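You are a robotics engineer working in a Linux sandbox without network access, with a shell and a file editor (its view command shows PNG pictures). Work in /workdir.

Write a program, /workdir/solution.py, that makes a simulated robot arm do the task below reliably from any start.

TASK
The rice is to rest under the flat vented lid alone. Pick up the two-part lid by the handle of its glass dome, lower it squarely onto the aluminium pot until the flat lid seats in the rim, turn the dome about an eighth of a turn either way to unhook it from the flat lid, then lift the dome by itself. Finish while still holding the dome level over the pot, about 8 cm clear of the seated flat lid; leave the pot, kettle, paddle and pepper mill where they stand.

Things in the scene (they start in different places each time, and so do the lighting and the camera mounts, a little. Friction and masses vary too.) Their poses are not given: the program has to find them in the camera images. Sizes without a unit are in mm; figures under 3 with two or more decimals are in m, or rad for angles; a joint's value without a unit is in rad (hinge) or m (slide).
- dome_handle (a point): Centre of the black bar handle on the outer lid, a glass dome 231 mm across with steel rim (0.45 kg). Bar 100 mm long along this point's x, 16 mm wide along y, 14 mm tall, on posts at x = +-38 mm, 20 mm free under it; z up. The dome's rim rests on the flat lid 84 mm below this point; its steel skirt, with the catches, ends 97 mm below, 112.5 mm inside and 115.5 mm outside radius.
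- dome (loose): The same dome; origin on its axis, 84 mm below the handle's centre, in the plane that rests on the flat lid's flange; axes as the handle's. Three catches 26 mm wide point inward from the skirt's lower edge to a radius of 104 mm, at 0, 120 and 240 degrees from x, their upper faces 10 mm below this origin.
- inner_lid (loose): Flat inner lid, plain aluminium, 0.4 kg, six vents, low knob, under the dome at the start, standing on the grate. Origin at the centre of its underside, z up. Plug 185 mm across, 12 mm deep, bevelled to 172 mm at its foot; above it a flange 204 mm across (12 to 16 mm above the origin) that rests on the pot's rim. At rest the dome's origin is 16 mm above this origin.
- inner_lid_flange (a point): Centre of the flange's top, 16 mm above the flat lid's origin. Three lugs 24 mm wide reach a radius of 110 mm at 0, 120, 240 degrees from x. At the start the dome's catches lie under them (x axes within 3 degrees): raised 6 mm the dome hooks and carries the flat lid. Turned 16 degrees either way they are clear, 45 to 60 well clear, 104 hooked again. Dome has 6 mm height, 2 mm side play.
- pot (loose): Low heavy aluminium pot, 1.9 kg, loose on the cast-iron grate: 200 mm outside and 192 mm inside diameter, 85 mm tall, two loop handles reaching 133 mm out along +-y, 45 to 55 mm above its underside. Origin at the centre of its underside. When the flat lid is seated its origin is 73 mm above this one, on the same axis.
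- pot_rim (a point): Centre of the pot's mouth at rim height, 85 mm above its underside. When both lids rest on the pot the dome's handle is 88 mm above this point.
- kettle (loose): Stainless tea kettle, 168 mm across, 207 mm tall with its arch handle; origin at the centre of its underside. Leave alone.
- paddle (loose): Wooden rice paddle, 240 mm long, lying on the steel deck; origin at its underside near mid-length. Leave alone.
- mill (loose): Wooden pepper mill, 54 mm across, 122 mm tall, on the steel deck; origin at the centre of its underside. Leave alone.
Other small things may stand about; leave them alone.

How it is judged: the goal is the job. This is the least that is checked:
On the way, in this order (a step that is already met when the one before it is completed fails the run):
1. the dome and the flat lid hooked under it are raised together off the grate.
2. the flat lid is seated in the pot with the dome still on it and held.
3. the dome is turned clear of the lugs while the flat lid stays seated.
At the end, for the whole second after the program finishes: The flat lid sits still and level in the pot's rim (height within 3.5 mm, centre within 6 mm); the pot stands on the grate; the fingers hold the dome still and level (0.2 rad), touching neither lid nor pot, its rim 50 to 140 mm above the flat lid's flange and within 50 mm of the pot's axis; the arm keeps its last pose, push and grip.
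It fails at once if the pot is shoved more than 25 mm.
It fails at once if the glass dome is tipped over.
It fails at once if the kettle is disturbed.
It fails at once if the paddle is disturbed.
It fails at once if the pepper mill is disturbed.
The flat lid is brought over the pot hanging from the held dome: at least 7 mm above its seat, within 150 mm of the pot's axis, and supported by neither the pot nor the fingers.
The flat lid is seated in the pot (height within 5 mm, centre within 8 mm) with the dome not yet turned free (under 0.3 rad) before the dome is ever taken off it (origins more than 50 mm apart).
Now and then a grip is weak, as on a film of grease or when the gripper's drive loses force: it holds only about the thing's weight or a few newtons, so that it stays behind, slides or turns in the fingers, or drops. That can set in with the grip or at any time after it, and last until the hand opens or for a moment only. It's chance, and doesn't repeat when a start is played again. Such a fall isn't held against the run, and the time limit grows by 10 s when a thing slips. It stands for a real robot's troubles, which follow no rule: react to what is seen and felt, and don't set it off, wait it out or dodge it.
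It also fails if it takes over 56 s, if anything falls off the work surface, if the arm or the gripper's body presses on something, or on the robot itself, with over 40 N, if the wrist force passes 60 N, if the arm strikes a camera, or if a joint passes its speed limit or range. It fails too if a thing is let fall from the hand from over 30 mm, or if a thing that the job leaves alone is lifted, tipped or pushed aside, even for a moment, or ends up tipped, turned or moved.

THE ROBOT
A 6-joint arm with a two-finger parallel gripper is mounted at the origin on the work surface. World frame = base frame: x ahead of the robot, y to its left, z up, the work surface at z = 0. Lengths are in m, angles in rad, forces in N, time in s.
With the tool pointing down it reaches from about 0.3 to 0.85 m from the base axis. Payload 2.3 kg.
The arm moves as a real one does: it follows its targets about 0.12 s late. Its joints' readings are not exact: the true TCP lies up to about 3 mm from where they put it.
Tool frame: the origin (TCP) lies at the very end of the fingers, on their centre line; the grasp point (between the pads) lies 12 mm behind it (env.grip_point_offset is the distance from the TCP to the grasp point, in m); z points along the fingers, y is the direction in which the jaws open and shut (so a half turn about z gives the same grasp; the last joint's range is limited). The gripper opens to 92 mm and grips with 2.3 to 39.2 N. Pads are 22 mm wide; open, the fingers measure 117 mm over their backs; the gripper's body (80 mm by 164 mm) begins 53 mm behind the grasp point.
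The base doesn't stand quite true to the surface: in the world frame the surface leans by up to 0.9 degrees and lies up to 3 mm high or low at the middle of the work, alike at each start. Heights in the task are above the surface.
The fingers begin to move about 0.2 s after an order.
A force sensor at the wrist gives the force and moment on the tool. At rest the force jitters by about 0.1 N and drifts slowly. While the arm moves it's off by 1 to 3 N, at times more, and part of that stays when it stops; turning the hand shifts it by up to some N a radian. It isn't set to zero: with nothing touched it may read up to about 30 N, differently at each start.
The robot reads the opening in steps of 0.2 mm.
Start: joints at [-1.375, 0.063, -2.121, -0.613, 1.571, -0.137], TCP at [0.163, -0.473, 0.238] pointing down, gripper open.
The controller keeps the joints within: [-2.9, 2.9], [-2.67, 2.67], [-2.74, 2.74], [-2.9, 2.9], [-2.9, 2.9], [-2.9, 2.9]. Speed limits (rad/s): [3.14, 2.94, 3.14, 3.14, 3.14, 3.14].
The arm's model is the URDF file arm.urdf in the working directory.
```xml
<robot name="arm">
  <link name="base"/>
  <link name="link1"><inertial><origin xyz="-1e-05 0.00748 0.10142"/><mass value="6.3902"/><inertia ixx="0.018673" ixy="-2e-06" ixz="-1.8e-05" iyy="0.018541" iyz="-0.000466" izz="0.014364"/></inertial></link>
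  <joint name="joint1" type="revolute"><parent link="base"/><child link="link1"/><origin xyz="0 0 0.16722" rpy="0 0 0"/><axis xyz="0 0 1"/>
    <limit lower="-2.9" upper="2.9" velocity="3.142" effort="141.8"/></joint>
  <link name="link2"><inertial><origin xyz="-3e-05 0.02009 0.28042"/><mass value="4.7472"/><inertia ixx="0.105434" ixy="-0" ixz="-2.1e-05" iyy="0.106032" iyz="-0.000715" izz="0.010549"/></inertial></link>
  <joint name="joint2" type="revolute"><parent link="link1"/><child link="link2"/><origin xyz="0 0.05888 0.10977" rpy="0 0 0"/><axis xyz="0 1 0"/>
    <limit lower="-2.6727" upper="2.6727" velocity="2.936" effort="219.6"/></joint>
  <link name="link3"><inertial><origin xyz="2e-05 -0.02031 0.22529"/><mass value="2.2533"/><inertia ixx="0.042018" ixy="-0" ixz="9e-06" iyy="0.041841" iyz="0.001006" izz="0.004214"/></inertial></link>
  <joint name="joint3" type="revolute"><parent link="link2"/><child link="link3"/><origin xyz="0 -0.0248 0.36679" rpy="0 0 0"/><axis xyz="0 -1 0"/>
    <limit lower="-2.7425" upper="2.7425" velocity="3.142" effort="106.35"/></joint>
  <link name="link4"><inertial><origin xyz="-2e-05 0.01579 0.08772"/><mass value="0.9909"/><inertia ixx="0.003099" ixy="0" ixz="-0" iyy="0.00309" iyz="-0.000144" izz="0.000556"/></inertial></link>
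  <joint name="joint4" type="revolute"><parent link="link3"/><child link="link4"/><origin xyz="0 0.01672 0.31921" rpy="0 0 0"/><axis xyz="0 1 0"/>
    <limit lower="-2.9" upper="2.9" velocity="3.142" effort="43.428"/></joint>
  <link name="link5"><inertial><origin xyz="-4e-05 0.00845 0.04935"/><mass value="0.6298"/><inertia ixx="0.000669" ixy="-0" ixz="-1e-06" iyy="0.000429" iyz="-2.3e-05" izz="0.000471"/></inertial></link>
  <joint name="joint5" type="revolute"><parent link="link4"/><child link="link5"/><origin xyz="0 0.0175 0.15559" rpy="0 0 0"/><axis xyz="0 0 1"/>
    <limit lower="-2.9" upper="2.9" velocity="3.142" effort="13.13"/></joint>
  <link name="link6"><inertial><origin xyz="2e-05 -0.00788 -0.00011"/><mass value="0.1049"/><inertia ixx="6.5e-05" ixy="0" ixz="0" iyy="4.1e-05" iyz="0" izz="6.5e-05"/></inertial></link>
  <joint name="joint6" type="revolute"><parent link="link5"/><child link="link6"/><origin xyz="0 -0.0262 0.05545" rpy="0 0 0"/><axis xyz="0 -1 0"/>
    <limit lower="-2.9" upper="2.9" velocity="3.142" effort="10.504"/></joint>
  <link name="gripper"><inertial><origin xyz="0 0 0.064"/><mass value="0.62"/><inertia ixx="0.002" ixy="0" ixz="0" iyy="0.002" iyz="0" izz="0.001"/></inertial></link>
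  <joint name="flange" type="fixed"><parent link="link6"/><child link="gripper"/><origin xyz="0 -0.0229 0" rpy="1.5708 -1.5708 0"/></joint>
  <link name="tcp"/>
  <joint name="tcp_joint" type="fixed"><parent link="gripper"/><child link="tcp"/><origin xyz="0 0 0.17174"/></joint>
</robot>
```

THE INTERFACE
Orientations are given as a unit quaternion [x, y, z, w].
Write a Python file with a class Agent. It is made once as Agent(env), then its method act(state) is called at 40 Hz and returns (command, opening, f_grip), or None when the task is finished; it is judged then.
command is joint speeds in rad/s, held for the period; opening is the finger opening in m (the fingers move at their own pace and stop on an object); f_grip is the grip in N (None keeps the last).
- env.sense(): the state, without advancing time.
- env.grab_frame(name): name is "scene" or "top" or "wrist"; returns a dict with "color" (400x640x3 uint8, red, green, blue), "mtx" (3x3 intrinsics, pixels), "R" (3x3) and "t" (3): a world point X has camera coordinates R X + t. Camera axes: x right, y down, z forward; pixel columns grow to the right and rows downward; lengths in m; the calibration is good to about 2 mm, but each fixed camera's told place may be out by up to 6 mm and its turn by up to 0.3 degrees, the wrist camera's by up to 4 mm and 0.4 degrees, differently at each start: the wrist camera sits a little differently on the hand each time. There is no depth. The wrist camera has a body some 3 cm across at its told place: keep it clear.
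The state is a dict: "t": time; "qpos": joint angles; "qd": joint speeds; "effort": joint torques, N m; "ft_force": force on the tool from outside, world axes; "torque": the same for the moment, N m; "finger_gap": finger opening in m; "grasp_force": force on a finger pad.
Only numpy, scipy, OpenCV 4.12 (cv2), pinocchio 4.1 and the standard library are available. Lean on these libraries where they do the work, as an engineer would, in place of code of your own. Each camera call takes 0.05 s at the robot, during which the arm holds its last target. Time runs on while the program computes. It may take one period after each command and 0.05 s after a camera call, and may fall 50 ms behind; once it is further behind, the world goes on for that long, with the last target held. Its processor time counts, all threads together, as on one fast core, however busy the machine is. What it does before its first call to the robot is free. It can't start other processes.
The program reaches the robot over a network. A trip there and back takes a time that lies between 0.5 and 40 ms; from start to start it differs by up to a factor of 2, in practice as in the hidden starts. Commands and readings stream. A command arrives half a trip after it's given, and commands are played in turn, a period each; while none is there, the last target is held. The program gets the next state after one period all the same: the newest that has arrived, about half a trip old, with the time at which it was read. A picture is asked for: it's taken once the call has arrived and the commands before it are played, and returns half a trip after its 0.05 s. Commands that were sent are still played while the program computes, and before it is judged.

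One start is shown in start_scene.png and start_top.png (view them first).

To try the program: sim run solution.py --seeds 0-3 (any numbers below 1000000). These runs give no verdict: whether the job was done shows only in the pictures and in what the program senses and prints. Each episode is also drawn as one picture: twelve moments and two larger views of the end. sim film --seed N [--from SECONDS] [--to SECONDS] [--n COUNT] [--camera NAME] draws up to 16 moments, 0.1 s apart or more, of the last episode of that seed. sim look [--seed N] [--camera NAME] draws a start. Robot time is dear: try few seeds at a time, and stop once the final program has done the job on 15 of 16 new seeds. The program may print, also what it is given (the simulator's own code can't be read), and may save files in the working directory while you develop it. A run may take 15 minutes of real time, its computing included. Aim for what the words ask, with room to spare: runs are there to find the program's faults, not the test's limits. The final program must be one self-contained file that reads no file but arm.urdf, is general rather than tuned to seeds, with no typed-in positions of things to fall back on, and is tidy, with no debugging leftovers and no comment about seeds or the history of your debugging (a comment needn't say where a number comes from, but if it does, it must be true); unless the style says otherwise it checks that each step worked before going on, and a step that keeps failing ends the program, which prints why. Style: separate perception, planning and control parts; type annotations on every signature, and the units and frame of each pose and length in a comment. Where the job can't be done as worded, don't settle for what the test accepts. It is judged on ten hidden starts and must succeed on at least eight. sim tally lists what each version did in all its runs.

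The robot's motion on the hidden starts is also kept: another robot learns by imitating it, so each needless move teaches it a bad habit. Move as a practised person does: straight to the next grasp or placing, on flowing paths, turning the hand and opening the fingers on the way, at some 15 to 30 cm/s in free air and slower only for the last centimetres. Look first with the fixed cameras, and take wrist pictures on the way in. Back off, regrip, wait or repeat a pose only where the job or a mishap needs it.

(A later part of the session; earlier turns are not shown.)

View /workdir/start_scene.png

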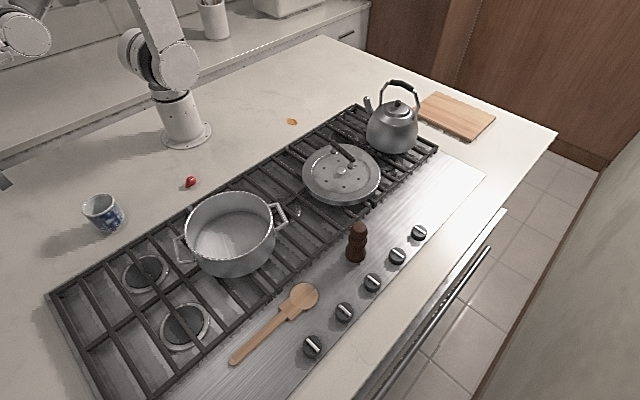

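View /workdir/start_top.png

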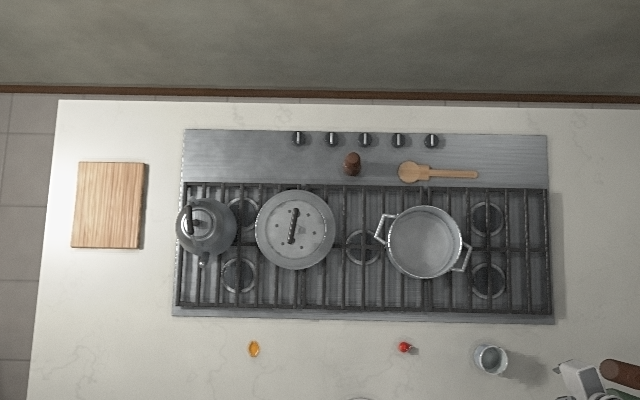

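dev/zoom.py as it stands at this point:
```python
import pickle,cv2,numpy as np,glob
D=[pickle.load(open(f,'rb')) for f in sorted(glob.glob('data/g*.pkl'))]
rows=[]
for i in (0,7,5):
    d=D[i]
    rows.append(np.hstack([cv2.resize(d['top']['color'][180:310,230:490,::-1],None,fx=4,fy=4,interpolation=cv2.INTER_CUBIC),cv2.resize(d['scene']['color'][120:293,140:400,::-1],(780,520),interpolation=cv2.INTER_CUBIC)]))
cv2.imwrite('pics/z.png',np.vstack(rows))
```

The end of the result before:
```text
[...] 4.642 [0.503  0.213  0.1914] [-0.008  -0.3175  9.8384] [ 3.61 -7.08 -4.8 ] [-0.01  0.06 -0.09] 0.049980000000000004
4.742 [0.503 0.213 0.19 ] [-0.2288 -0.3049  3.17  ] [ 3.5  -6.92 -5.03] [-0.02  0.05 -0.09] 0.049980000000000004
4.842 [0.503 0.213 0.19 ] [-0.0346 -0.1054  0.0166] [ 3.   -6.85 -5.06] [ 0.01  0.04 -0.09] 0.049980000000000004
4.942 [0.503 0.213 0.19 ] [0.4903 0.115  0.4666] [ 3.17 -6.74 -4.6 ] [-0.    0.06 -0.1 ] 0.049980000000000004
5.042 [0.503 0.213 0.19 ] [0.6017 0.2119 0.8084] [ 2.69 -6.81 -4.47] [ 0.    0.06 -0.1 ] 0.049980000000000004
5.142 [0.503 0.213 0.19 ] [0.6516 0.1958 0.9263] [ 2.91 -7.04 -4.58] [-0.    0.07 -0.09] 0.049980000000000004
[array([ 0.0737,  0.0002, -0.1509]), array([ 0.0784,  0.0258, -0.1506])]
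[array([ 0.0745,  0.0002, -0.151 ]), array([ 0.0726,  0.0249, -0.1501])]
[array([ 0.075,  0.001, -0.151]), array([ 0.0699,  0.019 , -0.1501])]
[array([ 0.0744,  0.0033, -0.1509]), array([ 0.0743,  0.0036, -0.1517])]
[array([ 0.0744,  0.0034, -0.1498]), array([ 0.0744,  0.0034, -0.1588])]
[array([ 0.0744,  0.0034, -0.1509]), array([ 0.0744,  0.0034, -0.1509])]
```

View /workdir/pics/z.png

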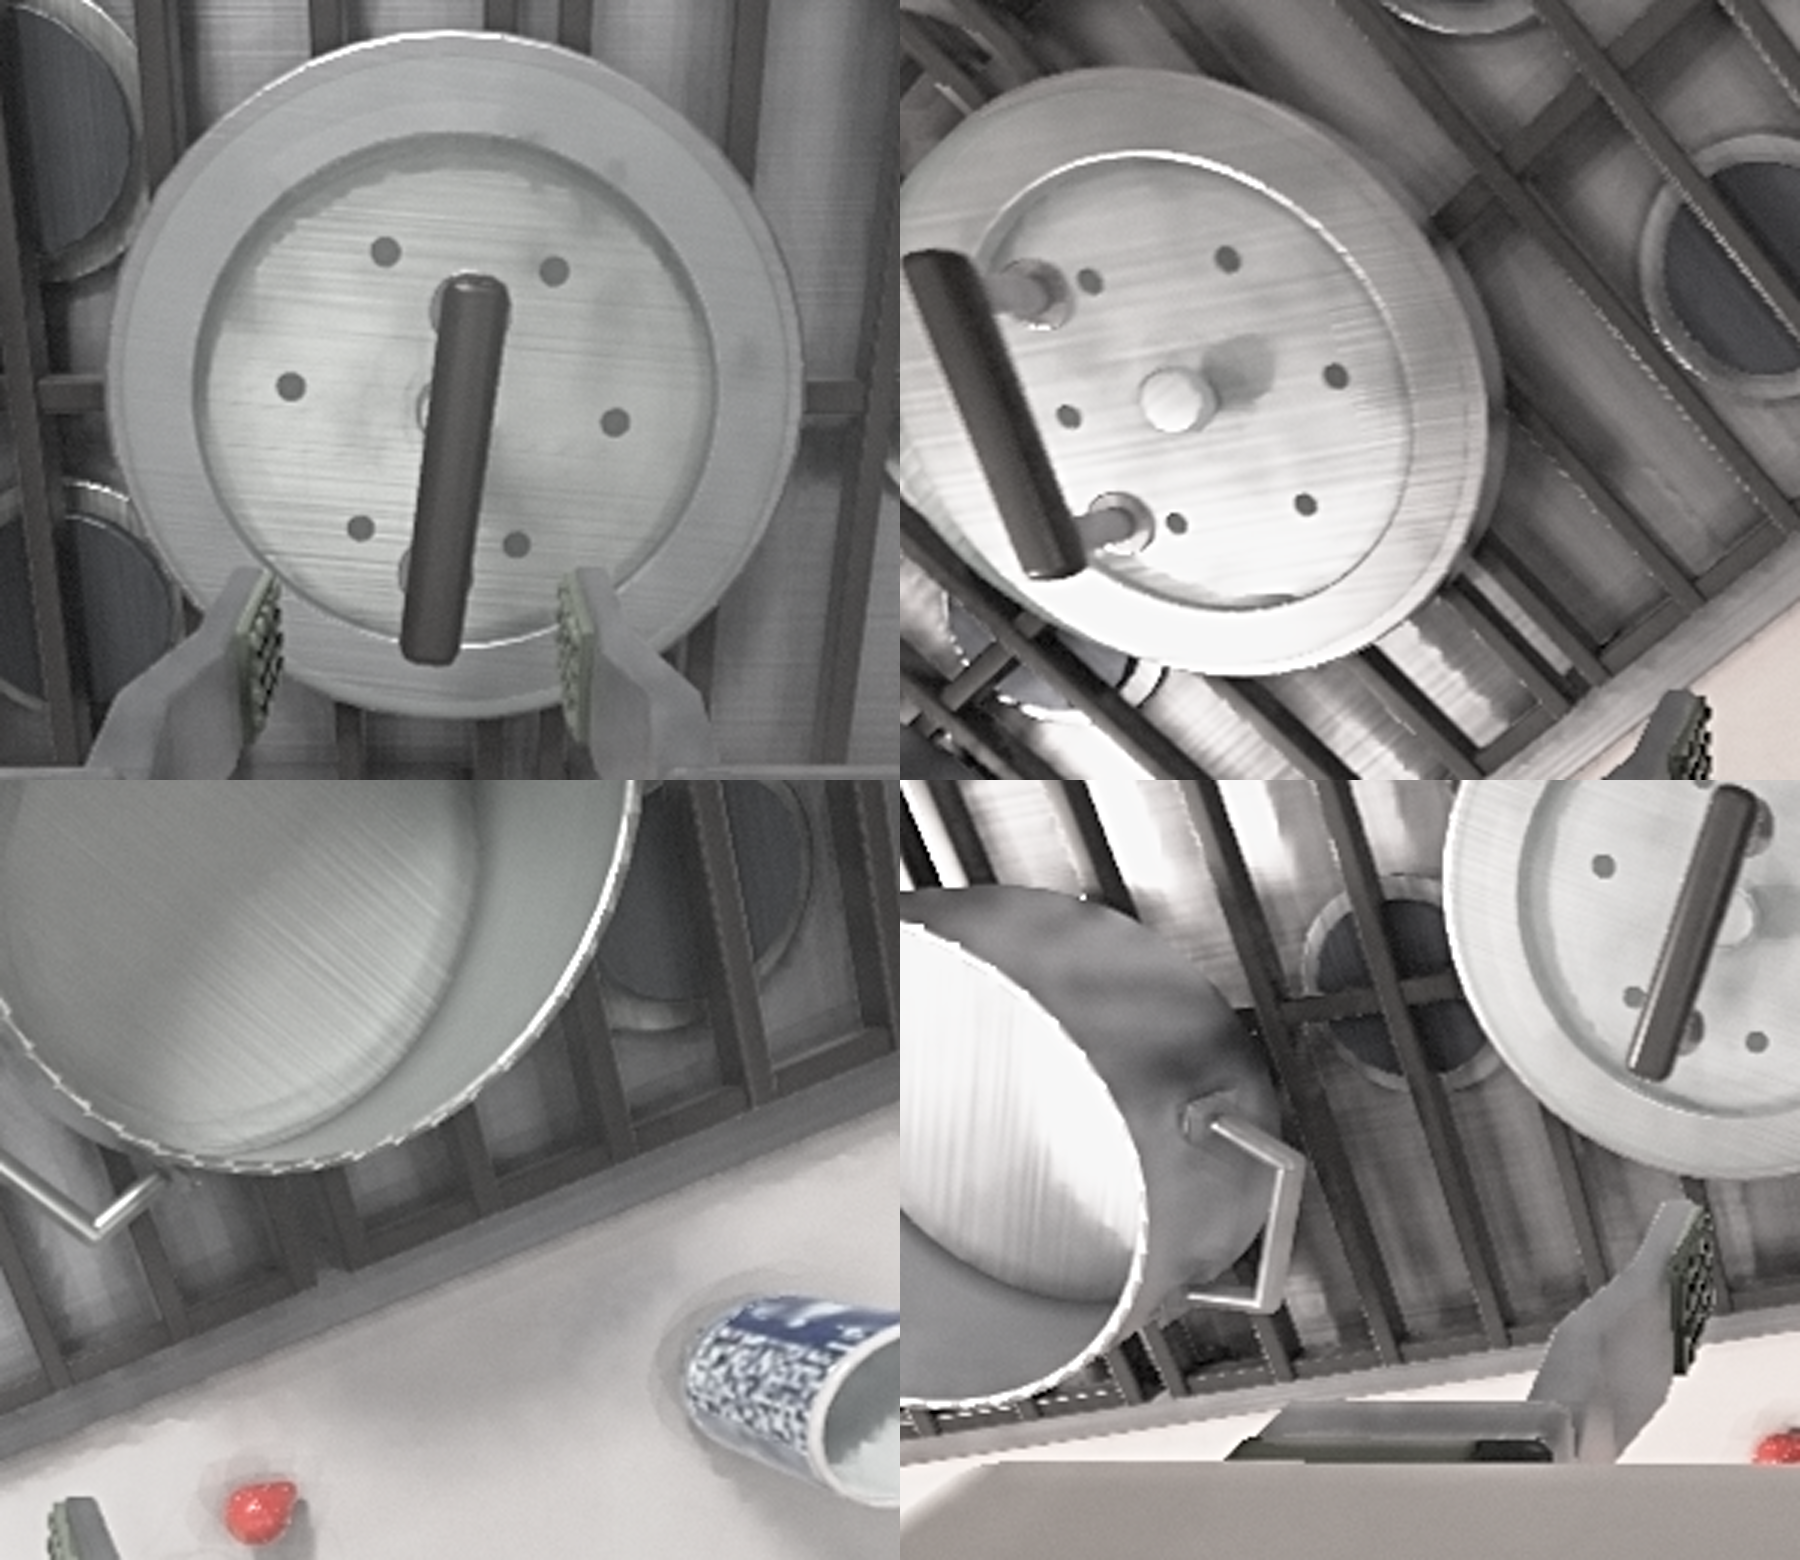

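```bash
cd /workdir; cat > dev/head.py <<'E'
"""Seat the two-part lid in the pot, twist the glass dome free and lift it off.

Parts: geometry, perception (SceneEstimator and the searches that start it),
planning (strokes of the hand), control (Arm) and the task itself (Agent).

Units are m, rad, s and N. "World" is the robot's base frame. A pose is the
6-vector (x, y, z, tilt about x, tilt about y, yaw), in the world unless said
otherwise. The hand's pose is that of the TCP with its z axis turned up, so the
hand and the dome it holds have parallel axes.
"""
from __future__ import annotations

from dataclasses import dataclass
from pathlib import Path
from typing import Any, Callable, Generator, Optional

import cv2
import numpy as np
import pinocchio as pin
from scipy.linalg import block_diag

cv2.setNumThreads(1)

Array = np.ndarray

# ----------------------------------------------------------------------------
# Geometry
# ----------------------------------------------------------------------------
# Dome, in m, in its own frame (origin in the plane that rests on the flange).
DOME_RADIUS = 0.1155
DOME_EDGE_Z = 0.003         # top edge of the steel rim, as seen in pictures
BAR_Z = 0.084
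BAR_HALF_LENGTH = 0.050
BAR_WIDTH = 0.016
BAR_HEIGHT = 0.014
HOOK_PLAY = 0.006           # the dome rises this far before it carries the flat lid
# Flat lid, in m, from the centre of its flange's top.
LID_DEPTH = 0.016           # down to the plug's foot
VENT_CIRCLE = 0.055         # the vents, as seen in pictures
VENT_RADIUS = 0.0048
VENT_Z = 0.0
# Pot, in m, from the centre of its rim.
POT_OUTER = 0.100
POT_INNER = 0.096
POT_HEIGHT = 0.085
SEAT_Z = 0.004              # the flange's top when the flat lid is seated

UP = np.array([0.0, 0.0, 1.0])
TOOL_FROM_HAND = pin.SE3(np.diag([1.0, -1.0, -1.0]), np.zeros(3))


def to_se3(pose: Array) -> pin.SE3:
    """Transform of a pose (m, rad), in the same frame."""
    tilt = pin.exp3(np.array([pose[3], pose[4], 0.0]))
    return pin.SE3(tilt @ pin.exp3(UP * pose[5]), np.array(pose[:3], float))


def to_pose(frame: pin.SE3) -> Array:
    """Pose (m, rad) of a transform, in the same frame."""
    axis = frame.rotation[:, 2]
    tilt = np.array([-axis[1], axis[0], 0.0])
    tilt /= np.sinc(np.arccos(np.clip(axis[2], -1.0, 1.0)) / np.pi)
    spin = pin.exp3(-tilt) @ frame.rotation
    return np.r_[frame.translation, tilt[:2], np.arctan2(spin[1, 0], spin[0, 0])]


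def along_axis(pose: Array, distance: float) -> Array:
    """The pose moved by distance (m) along its own z axis."""
    return np.r_[to_se3(pose).act(UP * distance), pose[3:]]


def wrap(angle: float, period: float = 2 * np.pi) -> float:
    """The angle (rad) brought within half a period of zero."""
    return (angle + period / 2) % period - period / 2


E
cat > dev/perc.py <<'E'
# ----------------------------------------------------------------------------
# Perception
# ----------------------------------------------------------------------------
@dataclass
class View:
    """One picture."""
    camera: str
    gray: Array         # 0..255
    hidden: Array       # non-zero where the gripper covers the picture
    mtx: Array          # intrinsics, pixels
    extrinsic: pin.SE3  # world -> camera as told, m

    @classmethod
    def of(cls, camera: str, frame: dict[str, Array]) -> View:
        """View of a frame as env.grab_frame returns it."""
        gray = cv2.cvtColor(frame["color"], cv2.COLOR_RGB2GRAY).astype(np.float32)
        return cls(camera, gray, np.zeros(gray.shape, np.uint8), frame["mtx"],
                   pin.SE3(np.array(frame["R"]), np.array(frame["t"])))

    def pixels(self, points: Array, frame: pin.SE3) -> Array:
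        """Pixels of points (..., 3; m) that frame takes into camera coordinates."""
        rays = (points @ frame.rotation.T + frame.translation) @ self.mtx.T
        return rays[..., :2] / np.maximum(rays[..., 2:], 1e-3)

    def sample(self, pixels: Array) -> Array:
        """Gray values at an (n, m, 2) array of pixels."""
        return cv2.remap(self.gray, pixels.astype(np.float32), None, cv2.INTER_LINEAR,
                         borderMode=cv2.BORDER_REPLICATE)

    def shows(self, pixels: Array) -> Array:
        """Which of the pixels (n, 2) lie in the picture and are not covered."""
        size = np.array(self.gray.shape[::-1])
        column, row = np.clip(pixels, 0, size - 1).astype(int).T
        return np.all((pixels > 3) & (pixels < size - 4), axis=1) & (self.hidden[row, column] == 0)

    def hide_gripper(self, hand_to_camera: pin.SE3, gap: float) -> None:
        """Mark the gripper's body and the fingers, which are gap (m) apart."""
        # Each block is two rectangles (x0, x1, y0, y1, z) in the hand's frame, m.
        blocks = [[(-0.04, 0.036, -0.09, 0.09, 0.064), (-0.04, 0.036, -0.09, 0.09, 0.09)]]
        for side in (-1.0, 1.0):
            inner, tip, root = side * (gap / 2 - 0.003 + np.array([0.0, 0.016, 0.036]))
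            blocks.append([(-0.014, 0.014, inner, tip, -0.003), (-0.02, 0.02, inner, root, 0.06)])
        for block in blocks:
            corners = np.array([(x, y, r[4]) for r in block for x in r[:2] for y in r[2:4]])
            hull = cv2.convexHull(self.pixels(corners, hand_to_camera).astype(np.int32))
            cv2.fillConvexPoly(self.hidden, hull, 1)


def circle_edge(radius: float, z: float, count: int, bright_inside: bool) -> Array:
    """Edge samples (count, 2, 3) of a circle about the z axis, in m.

    A sample is a point and a tangent that has the bright side on its left, seen from above.
    """
    angle = np.arange(count) * 2 * np.pi / count
    outward = np.stack([np.cos(angle), np.sin(angle), np.zeros(count)], axis=1)
    tangent = np.cross(UP, outward) * (1.0 if bright_inside else -1.0)
    return np.stack([outward * radius + UP * z, tangent], axis=1)


def bar_edge(eye: Array) -> Array:
    """Edge samples of the black bar's outline seen from eye; both in the dome's frame, m."""
    centre = UP * BAR_Z
    across = np.array([0.0, eye[2] - BAR_Z, -eye[1]])
    across /= np.linalg.norm(across)
    samples = []
    for side in (-1.0, 1.0):
        flank = centre + side * across * BAR_WIDTH / 2
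        samples += [(flank + (x, 0, 0), (side, 0, 0)) for x in np.linspace(-0.044, 0.044, 12)]
        corner_z = BAR_HEIGHT / 3 * np.sign(BAR_HALF_LENGTH - side * eye[0])
        end = centre + (side * BAR_HALF_LENGTH, 0, corner_z)
        samples += [(end + (0, y, 0), (0, -side, 0)) for y in (-0.002, 0.0, 0.002)]
    return np.array(samples, float)


def vent_edge() -> Array:
    """Edge samples of the six dark vents, in the flat lid's frame, m."""
    vent = circle_edge(VENT_RADIUS, VENT_Z, 6, False)
    vent[:, 0, 1] += VENT_CIRCLE
    return np.concatenate([vent @ pin.exp3(UP * k * np.pi / 3).T for k in range(6)])


DOME_EDGE = circle_edge(DOME_RADIUS, DOME_EDGE_Z, 72, True)
POT_EDGE = np.concatenate([circle_edge(POT_OUTER, 0.0, 60, True),
                           circle_edge(POT_INNER, 0.0, 60, False)])
VENT_EDGE = vent_edge()


def outline(body: str, eye: Array) -> Array:
    """Edge samples of a body seen from eye; both in the body's frame, m."""
    if body == "dome":
        return np.concatenate([DOME_EDGE, bar_edge(eye)])
    return POT_EDGE if body == "pot" else VENT_EDGE


def project_edge(view: View, edge: Array, frame: pin.SE3) -> tuple[Array, Array]:
    """Pixels of edge samples and unit normals that point to their dark side.

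    frame takes the samples (m) into camera coordinates.
    """
    pixels = view.pixels(edge[:, 0], frame)
    tangent = view.pixels(edge[:, 0] + 1e-3 * edge[:, 1], frame) - pixels
    normals = np.stack([-tangent[:, 1], tangent[:, 0]], axis=1)
    return pixels, normals / (np.linalg.norm(normals, axis=1, keepdims=True) + 1e-9)


def edge_strength(view: View, pixels: Array, normals: Array, offsets: Array) -> Array:
    """Bright-to-dark contrast (-1..1) at each offset (pixels) along each normal."""
    line = pixels[:, None] + offsets[None, :, None] * normals[:, None]
    step, side = 0.8 * normals[:, None], 0.7 * normals[:, None, ::-1] * (1, -1)
    drop = sum(view.sample(line + s - step) - view.sample(line + s + step) for s in (side, -side))
    return drop / (np.abs(drop) + 40.0)


def edge_score(view: View, edge: Array, frame: pin.SE3, slack: float = 1.0) -> float:
    """Mean contrast found within slack (pixels) of edge samples; frame as in project_edge."""
    pixels, normals = project_edge(view, edge, frame)
    strength = edge_strength(view, pixels, normals, np.linspace(-slack, slack, 3))
    return float(np.mean(strength.max(axis=1) * view.shows(pixels)))


class SceneEstimator:
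    """Iterated Kalman filter over the bodies' poses and the errors of the told camera poses.

    Bodies (world): "pot" is the centre of the rim, "dome" the dome's origin and "lid" the
    centre of the flange's top. A camera's error is a shift (m) and a turn (rad) in its own
    frame; "jitter" is the part of the wrist camera's error that is new in every picture.
    """
    NAMES = ("pot", "dome", "lid", "top", "scene", "wrist", "jitter")
    CAMERA_SIGMA = {"top": (0.0035, 0.003), "scene": (0.0035, 0.003),
                    "wrist": (0.002, 0.004), "jitter": (0.0007, 0.0015)}
    EDGE_SIGMA = 1.2    # pixels; generous, as neighbouring samples err alike

    def __init__(self) -> None:
        self.index = {name: slice(6 * i, 6 * i + 6) for i, name in enumerate(self.NAMES)}
        self.mean = np.zeros(6 * len(self.NAMES))
        self.cov = np.eye(len(self.mean))
        for name, sigma in self.CAMERA_SIGMA.items():
            self.reset(name, np.zeros(6), np.repeat(sigma, 3))

    def pose(self, body: str) -> Array:
        """Estimated pose of a body (world; m, rad)."""
        return self.mean[self.index[body]].copy()

    def reset(self, name: str, pose: Array, sigma: Any) -> None:
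        """Forget an entry and start it again from pose, with deviations sigma (m, rad)."""
        block = self.index[name]
        self.mean[block] = pose
        self.cov[block, :] = 0.0
        self.cov[:, block] = 0.0
        self.cov[block, block] = np.diag(np.square(sigma))

    def loosen(self, body: str, sigma: Any) -> None:
        """Allow for a body having moved by about sigma (m, rad)."""
        self.cov[self.index[body], self.index[body]] += np.diag(np.square(sigma))

    def extrinsic(self, view: View) -> pin.SE3:
        """Corrected transform world -> camera, m."""
        error = self.pose(view.camera) + (self.pose("jitter") if view.camera == "wrist" else 0.0)
        return pin.SE3(pin.exp3(error[3:]), error[:3]) * view.extrinsic

    def stand_on_one_plane(self) -> None:
        """Use that the lids and the pot stand on the same, slightly leaning, grate."""
        pot, dome = self.index["pot"].start, self.index["dome"].start
        dx, dy, _ = self.pose("dome")[:3] - self.pose("pot")[:3]
        rows = np.zeros((3, len(self.mean)))
        rows[0, [pot + 2, dome + 2, pot + 3, pot + 4]] = 1.0, -1.0, dy, -dx
        rows[1, [pot + 3, dome + 3]] = 1.0, -1.0
        rows[2, [pot + 4, dome + 4]] = 1.0, -1.0
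        noise = np.diag(np.square([0.0007, 0.003, 0.003]))
        gain = self.cov @ rows.T @ np.linalg.inv(rows @ self.cov @ rows.T + noise)
        self.mean += gain @ (np.array([POT_HEIGHT - LID_DEPTH, 0.0, 0.0]) - rows @ self.mean)
        self.cov -= gain @ rows @ self.cov

    def update(self, views: list[View], bodies: list[str], reach: float) -> dict[str, float]:
        """Fit bodies to views, looking up to reach (m) from where they are expected.

        Returns each body's support: the share of its visible outline that was found.
        A body with too little support leaves no trace in the estimate.
        """
        self.reset("jitter", np.zeros(6), np.repeat(self.CAMERA_SIGMA["jitter"], 3))
        prior, information = self.mean.copy(), np.linalg.inv(self.cov)
        for shift_reach, window in ((reach, 3.0), (0.0, 3.0), (0.0, 2.0), (0.0, 1.5)):
            matches = [(body, *self._match(view, body, shift_reach, window))
                       for view in views for body in bodies]
            jacobian, miss, quality = (np.concatenate([m[k] for m in matches]) for k in (1, 2, 3))
            step, weight = np.zeros(len(prior)), quality
            for _ in range(4):
                weighted = jacobian.T * weight / self.EDGE_SIGMA ** 2
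                hessian = information + weighted @ jacobian
                step = np.linalg.solve(hessian, weighted @ miss + information @ (prior - self.mean))
                weight = quality / (1.0 + ((miss - jacobian @ step) / (window / 2.5)) ** 2)
            self.mean += step
        owner = np.concatenate([[m[0]] * len(m[2]) for m in matches])
        found = (quality > 0) & (np.abs(miss - jacobian @ step) < 1.0)
        support = {b: np.sum(found[owner == b]) / max(np.sum(owner == b), 16) for b in bodies}
        kept = [body for body in bodies if support[body] >= MIN_SUPPORT]
        if kept == bodies:
            self.cov = np.linalg.inv(hessian)
            return support
        self.mean = prior
        return {**support, **(self.update(views, kept, reach) if kept else {})}

    def _match(self, view: View, body: str, reach: float,
               window: float) -> tuple[Array, Array, Array]:
        """Jacobian, miss (pixels) and quality (0..1) of a body's visible edge samples.

        The outline as a whole is first shifted by up to reach (m) to where it fits best;
        each sample then looks for its edge within window (pixels) of there.
        """
        extrinsic, placed = self.extrinsic(view), to_se3(self.pose(body))
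        frame = extrinsic * placed
        edge = outline(body, frame.inverse().translation)
        pixels, normals = project_edge(view, edge, frame)
        seen = view.shows(pixels) & ~self._covered(view, body, pixels)
        if not seen.any():
            return np.zeros((0, len(self.mean))), np.zeros(0), np.zeros(0)
        points, pixels, normals = edge[seen, 0], pixels[seen], normals[seen]
        rows = np.arange(len(points))

        span = int(np.ceil(reach * view.mtx[0, 0] / max(frame.translation[2], 0.15)))
        offsets = np.arange(-2 * (span + 4), 2 * (span + 4) + 1) / 2
        strength = edge_strength(view, pixels, normals, offsets)
        shifts = np.mgrid[-span:span + 1, -span:span + 1].reshape(2, -1)
        along = normals @ shifts[:, np.hypot(*shifts) <= span]
        votes = strength[rows[:, None], np.rint(2 * (along - offsets[0])).astype(int)].sum(axis=0)
        distance = (offsets[1:-1] - along[:, [votes.argmax()]]) / window
        before, at, after = strength[:, :-2], strength[:, 1:-1], strength[:, 2:]
        merit = at * ((at >= before) & (at > after) & (at > 0.15)) * np.maximum(1 - distance ** 2, 0)
        best = merit.argmax(axis=1)
        before, at, after = before[rows, best], at[rows, best], after[rows, best]
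        peak = (after - before) / np.maximum(2 * (2 * at - before - after), 1e-6)
        miss = offsets[1:-1][best] + np.clip(peak, -0.5, 0.5) / 2
        quality = np.clip(2 * at, 0, 1) * (merit[rows, best] > 0)

        local = points @ frame.rotation.T + frame.translation
        slope = np.c_[normals, -np.sum(normals * local[:, :2], axis=1) / local[:, 2]]
        slope *= view.mtx[0, 0] / local[:, 2:]
        world_slope = slope @ extrinsic.rotation
        turn = np.cross(points @ placed.rotation.T, world_slope)
        jacobian = np.zeros((len(points), len(self.mean)))
        jacobian[:, self.index[body]] = np.c_[world_slope, turn[:, :2], turn @ placed.rotation[:, 2]]
        for name in (view.camera, "jitter") if view.camera == "wrist" else (view.camera,):
            jacobian[:, self.index[name]] = np.c_[slope, np.cross(local, slope)]
        return jacobian, miss, quality

    def _covered(self, view: View, body: str, pixels: Array) -> Array:
        """Which of a body's pixels lie behind the dome (the pot) or its bar (the flat lid)."""
        dome = self.pose("dome")
        if body == "dome" or (body == "pot" and dome[2] < self.pose("pot")[2] - 0.05):
            return np.zeros(len(pixels), bool)
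        frame = self.extrinsic(view) * to_se3(dome)
        cover = DOME_EDGE if body == "pot" else bar_edge(frame.inverse().translation)
        hull = cv2.convexHull(view.pixels(cover[:, 0], frame).astype(np.float32))
        return np.array([cv2.pointPolygonTest(hull, tuple(p), True) > -4 for p in pixels.tolist()])


MIN_SUPPORT = 0.4


def find_rings(view: View, extrinsic: pin.SE3, plane: pin.SE3, half_size: tuple[float, float],
               radius: float, count: int) -> list[tuple[float, Array]]:
    """The best (score, centre) of circles of a radius in a rectangle of a plane (world, m)."""
    cell = 0.004
    xs, ys = (np.arange(-half, half, cell) for half in half_size)
    grid = np.stack(np.meshgrid(xs, ys, [0.0], indexing="ij"), axis=-1)[:, :, 0]
    flat = np.log(view.sample(view.pixels(grid, extrinsic * plane)) + 10.0)
    gx, gy = cv2.Sobel(flat, -1, 0, 1) / 8, cv2.Sobel(flat, -1, 1, 0) / 8
    energy = gx * gx + gy * gy + 0.03 ** 2
    span = int(radius / cell) + 3
    u, v = np.mgrid[-span:span + 1, -span:span + 1] * cell
    ring = np.exp(-0.5 * ((np.hypot(u, v) - radius) / 0.003) ** 2)
    kernel = ring / ring.sum() * np.exp(2j * np.arctan2(v, u))
    score = sum(cv2.filter2D(field / energy, -1, part.astype(np.float32),
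                             borderType=cv2.BORDER_CONSTANT)
                for field, part in ((gx * gx - gy * gy, kernel.real), (2 * gx * gy, kernel.imag)))
    rings = []
    for _ in range(count):
        _, best, _, (j, i) = cv2.minMaxLoc(score)
        rings.append((best, plane.act(grid[i, j])))
        cv2.circle(score, (j, i), span // 2, 0.0, -1)
    return rings


def best_bar_yaw(scene: SceneEstimator, views: list[View], dome: Array) -> tuple[float, float]:
    """Darkness (0..1) and yaw (rad) of the best bar on a dome at this pose (world, m)."""
    yaws = np.arange(-90, 90, 3) * np.pi / 180
    x, y = np.meshgrid(np.linspace(-0.04, 0.04, 9), [0.0, -0.018, 0.018])
    spots = (x + 1j * y).ravel() * np.exp(1j * yaws)[:, None]
    points = np.stack([spots.real, spots.imag, np.full(spots.shape, BAR_Z)], axis=-1)
    darkness = np.zeros(len(yaws))
    for view in views:
        frame = scene.extrinsic(view) * to_se3(np.r_[dome[:5], 0.0])
        gray = view.sample(view.pixels(points, frame)).reshape(len(yaws), 3, -1) + 1.0
        darkness += np.mean(1 - gray[:, 0] / gray[:, 1:].min(axis=1), axis=1) / len(views)
    return float(darkness.max()), float(yaws[darkness.argmax()])


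def survey(scene: SceneEstimator, top: View, side: View) -> bool:
    """Find the pot and the lids standing on the grate with the two fixed cameras."""
    eye = top.extrinsic.inverse().translation
    reachable = pin.SE3(np.eye(3), np.array([0.55, 0.0, 0.0]))      # middle of the arm's reach
    grate_heights = np.arange(0.0, 0.1, 0.004)
    options = {}
    for body, edge, radius, z in (("pot", POT_EDGE, POT_OUTER, POT_HEIGHT),
                                  ("dome", DOME_EDGE, DOME_RADIUS, LID_DEPTH)):
        plane = pin.SE3(np.eye(3), reachable.translation + UP * (z + grate_heights.mean()))
        options[body] = []
        for score, centre in find_rings(top, top.extrinsic, plane, (0.36, 0.6), radius, 2):
            ray = (centre - eye) / (centre - eye)[2]
            poses = [np.r_[eye + ray * (h + z - eye[2]), 0.0, 0.0, 0.0] for h in grate_heights]
            fits = np.array([edge_score(side, edge, side.extrinsic * to_se3(p), 1.5) for p in poses])
            pose = poses[fits.argmax()]
            darkness, pose[5] = best_bar_yaw(scene, [top], pose)
            options[body].append((score + fits.max() + (darkness if body == "dome" else -darkness),
                                  pose))
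    for body, found in options.items():
        scene.reset(body, max(found, key=lambda option: option[0])[1],
                    [0.02, 0.02, 0.02, 0.008, 0.008, 0.1])
    scene.stand_on_one_plane()
    support = scene.update([top, side], ["pot", "dome"], 0.015)
    apart = np.linalg.norm(scene.pose("pot")[:2] - scene.pose("dome")[:2])
    return min(support.values()) >= MIN_SUPPORT and apart > POT_OUTER + DOME_RADIUS


def find_lid(scene: SceneEstimator, view: View, guess: Array) -> bool:
    """Fit the flat lid's vents near a guess of its pose (world; m, rad), at any yaw."""
    extrinsic = scene.extrinsic(view)
    poses = [guess + (0, 0, 0, 0, 0, turn) for turn in np.arange(-30, 30, 3) * np.pi / 180]
    pose = max(poses, key=lambda p: edge_score(view, VENT_EDGE, extrinsic * to_se3(p), 2.5))
    scene.reset("lid", pose, [0.005, 0.005, 0.008, 0.03, 0.03, 0.08])
    return scene.update([view], ["lid"], 0.008)["lid"] >= MIN_SUPPORT


E
cat > dev/t1.py <<'E'
import pickle,glob,time,sys
exec(open('dev/head.py').read()+open('dev/perc.py').read())
np.set_printoptions(precision=4,suppress=True,linewidth=200)
def draw(sc,v,col,bodies,z=2):
    im=cv2.resize(col[...,::-1],None,fx=z,fy=z,interpolation=cv2.INTER_CUBIC)
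    im[cv2.resize(v.hidden,None,fx=z,fy=z)>0,2]=200
    for b,c in zip(bodies,[(0,0,255),(0,255,0),(255,0,0)]):
        fr=sc.extrinsic(v)*to_se3(sc.pose(b))
        for p in v.pixels(outline(b,fr.inverse().translation)[:,0],fr): cv2.circle(im,tuple(np.clip(np.rint((p+.5)*z-.5),-9999,9999).astype(int).tolist()),1,c,-1)
    return im
if __name__=='__main__':
  for f in sorted(glob.glob('data/g*.pkl')):
    d=pickle.load(open(f,'rb'));t=time.time();sc=SceneEstimator();V=[View.of(n,d[n]) for n in('top','scene')]
    ok=survey(sc,*V);print(ok,round(time.time()-t,3),sc.pose('pot'),sc.pose('dome'),sc.update(V,['pot','dome'],0.005))
  d=pickle.load(open('data/g00.pkl','rb'));m=pin.buildModelFromUrdf('arm.urdf');dd=m.createData();pin.framesForwardKinematics(m,dd,d['state']['qpos'])
  mount=View.of('wrist',d['wrist']).extrinsic*dd.oMf[m.getFrameId('tcp')]*TOOL_FROM_HAND
  ims=[]
  for f in sorted(glob.glob('data/p_*')):
    log,fr=pickle.load(open(f,'rb'));sc=SceneEstimator();V=[View.of(x['name'],x) for x in fr];survey(sc,*V[:2]);print(sc.pose('pot'),sc.pose('dome'))
    for i in range(2,8):
        t=time.time();V[i].hide_gripper(mount,0.05);s=sc.update([V[i]],['pot','dome'],0.015);t=time.time()-t;print(round(t,3),sc.pose('pot'),sc.pose('dome'),np.array(list(s.values())),sc.pose('jitter'))
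        if i in (4,7):
            print('   lid',find_lid(sc,V[i],sc.pose('dome')),sc.pose('lid')-sc.pose('dome'))
            ims.append(draw(sc,V[i],fr[i]['color'],['pot','dome','lid']))
    print(sc.pose('wrist'),sc.pose('top'),sc.pose('scene'))
  cv2.imwrite('pics/z.png',np.vstack([np.hstack(ims[i:i+2]) for i in (0,2)]))
E
OMP_NUM_THREADS=1 python dev/t1.py
```

View /workdir/pics/z.png

```text
True 0.311 [ 0.4878  0.166   0.1191 -0.0072  0.0008  1.309 ] [ 0.5201 -0.1543  0.0528 -0.006   0.0009 -0.5484] {'pot': np.float64(0.9583333333333334), 'dome': np.float64(0.9313725490196079)}
True 0.27 [ 0.4905 -0.1773  0.1139 -0.0017  0.0029  0.2094] [ 0.5098  0.21    0.0442 -0.0016  0.0031 -0.1275] {'pot': np.float64(0.8583333333333333), 'dome': np.float64(0.9117647058823529)}
True 0.261 [ 0.4703 -0.1788  0.118  -0.0022  0.0012  0.9948] [ 0.4686  0.1572  0.0482 -0.0017  0.0012 -0.4314] {'pot': np.float64(0.8916666666666667), 'dome': np.float64(0.9362745098039216)}
True 0.268 [ 0.5255  0.1608  0.1208 -0.0043  0.0031  1.5184] [ 0.5412 -0.1448  0.0534 -0.0031  0.0034  0.3083] {'pot': np.float64(0.9166666666666666), 'dome': np.float64(0.9166666666666666)}
True 0.257 [ 0.5525  0.1787  0.1163 -0.0078  0.0039  0.1047] [ 0.5167 -0.1807  0.0505 -0.0066  0.0041 -0.4025] {'pot': np.float64(0.9583333333333334), 'dome': np.float64(0.9411764705882353)}
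True 0.253 [ 0.4658 -0.1827  0.1179 -0.001   0.0045  0.6807] [ 0.5414  0.1957  0.0482 -0.0013  0.0047 -0.5444] {'pot': np.float64(0.9208333333333333), 'dome': np.float64(0.9117647058823529)}
True 0.257 [ 0.5135  0.1669  0.116  -0.0067  0.0019 -1.1519] [ 0.5584 -0.1639  0.0494 -0.0059  0.0022 -0.2531] {'pot': np.float64(0.8875), 'dome': np.float64(0.9705882352941176)}
True 0.203 [ 0.4898 -0.1449  0.1188 -0.0026  0.003   1.2566] [ 0.5217  0.2061  0.0487 -0.002   0.0031  0.3572] {'pot': np.float64(0.8875), 'dome': np.float64(0.8823529411764706)}
True 0.15 [ 0.4947  0.2092  0.1139 -0.0091  0.0009  0.    ] [ 0.5476 -0.184   0.0488 -0.0077  0.0011 -0.1897] {'pot': np.float64(0.9375), 'dome': np.float64(0.9166666666666666)}
True 0.171 [ 0.5335 -0.1416  0.1176  0.0006  0.0011  0.9425] [0.5489 0.1642 0.0488 0.0007 0.0012 0.459 ] {'pot': np.float64(0.9333333333333333), 'dome': np.float64(0.9411764705882353)}
True 0.161 [ 0.4687  0.1751  0.1161 -0.0092  0.0044 -0.3665] [ 0.47   -0.1456  0.0505 -0.0079  0.0046 -0.4296] {'pot': np.float64(0.9041666666666667), 'dome': np.float64(0.9558823529411765)}
True 0.157 [ 0.5584  0.1611  0.1141 -0.0046  0.0029  1.309 ] [ 0.512  -0.1948  0.0471 -0.0033  0.0031  0.4197] {'pot': np.float64(0.9458333333333333), 'dome': np.float64(0.9019607843137255)}
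[ 0.4905 -0.1773  0.1139 -0.0017  0.0029  0.2094] [ 0.5098  0.21    0.0442 -0.0016  0.0031 -0.1275]
0.012 [ 0.4912 -0.1756  0.1154  0.0003  0.0044  0.2094] [ 0.5108  0.2118  0.0466 -0.0003  0.0045 -0.1282] [0.75   0.8125] [-0.0001  0.     -0.0001 -0.0003 -0.0005  0.    ]
0.016 [ 0.4912 -0.1769  0.1144 -0.001   0.0036  0.2094] [ 0.5109  0.2108  0.0447  0.0007  0.0035 -0.1285] [0.6094 0.914 ] [ 0.0005  0.      0.0006 -0.0003  0.0007  0.0008]
0.015 [ 0.4922 -0.1779  0.1148 -0.0019  0.0039  0.2094] [ 0.5117  0.2094  0.0448 -0.0004  0.0037 -0.126 ] [0.6393 0.9596] [ 0.0005  0.0001  0.0002 -0.0004  0.0013 -0.0001]
   lid True [-0.0008 -0.0017 -0.0018 -0.0027  0.0011  0.0192]
0.022 [ 0.493  -0.1783  0.115  -0.003   0.0038  0.2094] [ 0.5126  0.2088  0.0447 -0.002   0.0034 -0.1266] [0.5714 0.8333] [ 0.0004 -0.      0.0003 -0.0003  0.0013 -0.0003]
0.02 [ 0.4932 -0.1786  0.1151 -0.0036  0.0033  0.2094] [ 0.5128  0.2086  0.0445 -0.0031  0.0029 -0.126 ] [0.6667 0.8846] [ 0.0002  0.0001  0.0001 -0.0003  0.0011  0.0002]
0.031 [ 0.4933 -0.1788  0.1152 -0.0041  0.003   0.2094] [ 0.5129  0.2083  0.0445 -0.0039  0.0025 -0.1259] [0.     0.8986] [ 0.0002  0.0002  0.0002 -0.0002  0.0008  0.0001]
   lid True [-0.0003 -0.0009 -0.0008 -0.0019  0.002   0.0178]
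[-0.0003  0.0023  0.0004 -0.0076 -0.0054  0.0015] [-0.0033  0.003   0.0011 -0.003  -0.003   0.0002] [-0.0015  0.0008 -0.0015  0.0007 -0.0015 -0.0009]
[ 0.4878  0.166   0.1191 -0.0072  0.0008  1.309 ] [ 0.5201 -0.1543  0.0528 -0.006   0.0009 -0.5484]
0.019 [ 0.4873  0.1658  0.117  -0.0056  0.0026  1.309 ] [ 0.5195 -0.1547  0.0501 -0.0039  0.003  -0.551 ] [0.     0.6591] [ 0.     -0.      0.0001 -0.0003  0.0001  0.0001]
0.02 [ 0.4872  0.1644  0.1165 -0.005   0.0021  1.309 ] [ 0.5194 -0.1562  0.0495 -0.0031  0.0025 -0.5481] [0.     0.9314] [ 0.0005  0.0002  0.0002 -0.0004  0.0006 -0.    ]
0.012 [ 0.4877  0.163   0.116  -0.0065  0.0021  1.309 ] [ 0.5198 -0.1571  0.0497 -0.0037  0.0026 -0.5469] [0.8333 0.9596] [ 0.0003  0.0002  0.0005 -0.0006  0.0009  0.0003]
   lid True [-0.0007 -0.0015 -0.0019 -0.0017  0.0008  0.0094]
0.012 [ 0.4884  0.1621  0.1157 -0.0071  0.0022  1.309 ] [ 0.5203 -0.158   0.0497 -0.0043  0.0027 -0.546 ] [0.7941 0.963 ] [ 0.0004  0.0003  0.0004 -0.0007  0.0007  0.0003]
0.012 [ 0.4886  0.1616  0.1154 -0.0076  0.0026  1.309 ] [ 0.5205 -0.1585  0.0495 -0.0048  0.0032 -0.5455] [0.6429 1.    ] [ 0.0003  0.0002  0.0004 -0.0006  0.0006  0.0002]
0.019 [ 0.4885  0.1612  0.1154 -0.0079  0.0029  1.309 ] [ 0.5204 -0.1588  0.0496 -0.0051  0.0036 -0.5453] [0.375  0.9841] [ 0.0002  0.0005  0.     -0.0007  0.0003  0.    ]
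   lid True [-0.0004 -0.001  -0.0016 -0.0011  0.0016  0.0081]
[-0.0001  0.0022  0.0027 -0.0049 -0.0027  0.0019] [-0.0011 -0.0019 -0.0044  0.0022  0.0002 -0.0007] [ 0.001  -0.0037  0.003   0.0017  0.0001  0.0004]
[ 0.5255  0.1608  0.1208 -0.0043  0.0031  1.5184] [ 0.5412 -0.1448  0.0534 -0.0031  0.0034  0.3083]
0.028 [ 0.5251  0.1617  0.1209 -0.0017  0.0038  1.5184] [ 0.5407 -0.1437  0.0527  0.0005  0.0042  0.321 ] [0.     0.9315] [-0.      0.      0.     -0.0004 -0.0003 -0.0002]
0.029 [ 0.5252  0.1609  0.1203 -0.0009  0.0048  1.5184] [ 0.5406 -0.1445  0.0519  0.0017  0.0055  0.3127] [0.     0.9608] [ 0.0003 -0.      0.0002 -0.0006  0.0001  0.    ]
0.019 [ 0.525   0.1593  0.1194 -0.0023  0.0045  1.5184] [ 0.5407 -0.1456  0.0518  0.001   0.0055  0.3109] [0.6429 0.9798] [ 0.0002  0.0001  0.0008 -0.0003  0.0008 -0.0001]
   lid True [-0.0005 -0.0011 -0.0021 -0.0031 -0.0001 -0.0371]
0.012 [ 0.5251  0.1585  0.1192 -0.0029  0.005   1.5184] [ 0.5408 -0.1463  0.0518  0.0006  0.0059  0.3109] [0.75 1.  ] [ 0.0002  0.0002  0.0005 -0.0004  0.0004 -0.    ]
0.011 [ 0.5253  0.1581  0.119  -0.0032  0.0052  1.5184] [ 0.5409 -0.1466  0.0517  0.0003  0.0061  0.3107] [0.6129 1.    ] [ 0.0002  0.0001  0.0004 -0.0004  0.0003  0.0004]
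0.011 [ 0.5254  0.1579  0.1188 -0.0035  0.0055  1.5184] [ 0.541  -0.1469  0.0517  0.0002  0.0064  0.3105] [0.5625 0.9683] [ 0.0003  0.0002  0.0003 -0.0003  0.0003  0.0003]
   lid True [ 0.0002 -0.0009 -0.0022 -0.0018 -0.0002 -0.0372]
[-0.0003  0.0016  0.0023 -0.0042 -0.0067 -0.0024] [-0.0022 -0.0015  0.0002  0.0018 -0.0013 -0.0015] [-0.0009 -0.0036 -0.002   0.0022 -0.0001  0.0024]
```

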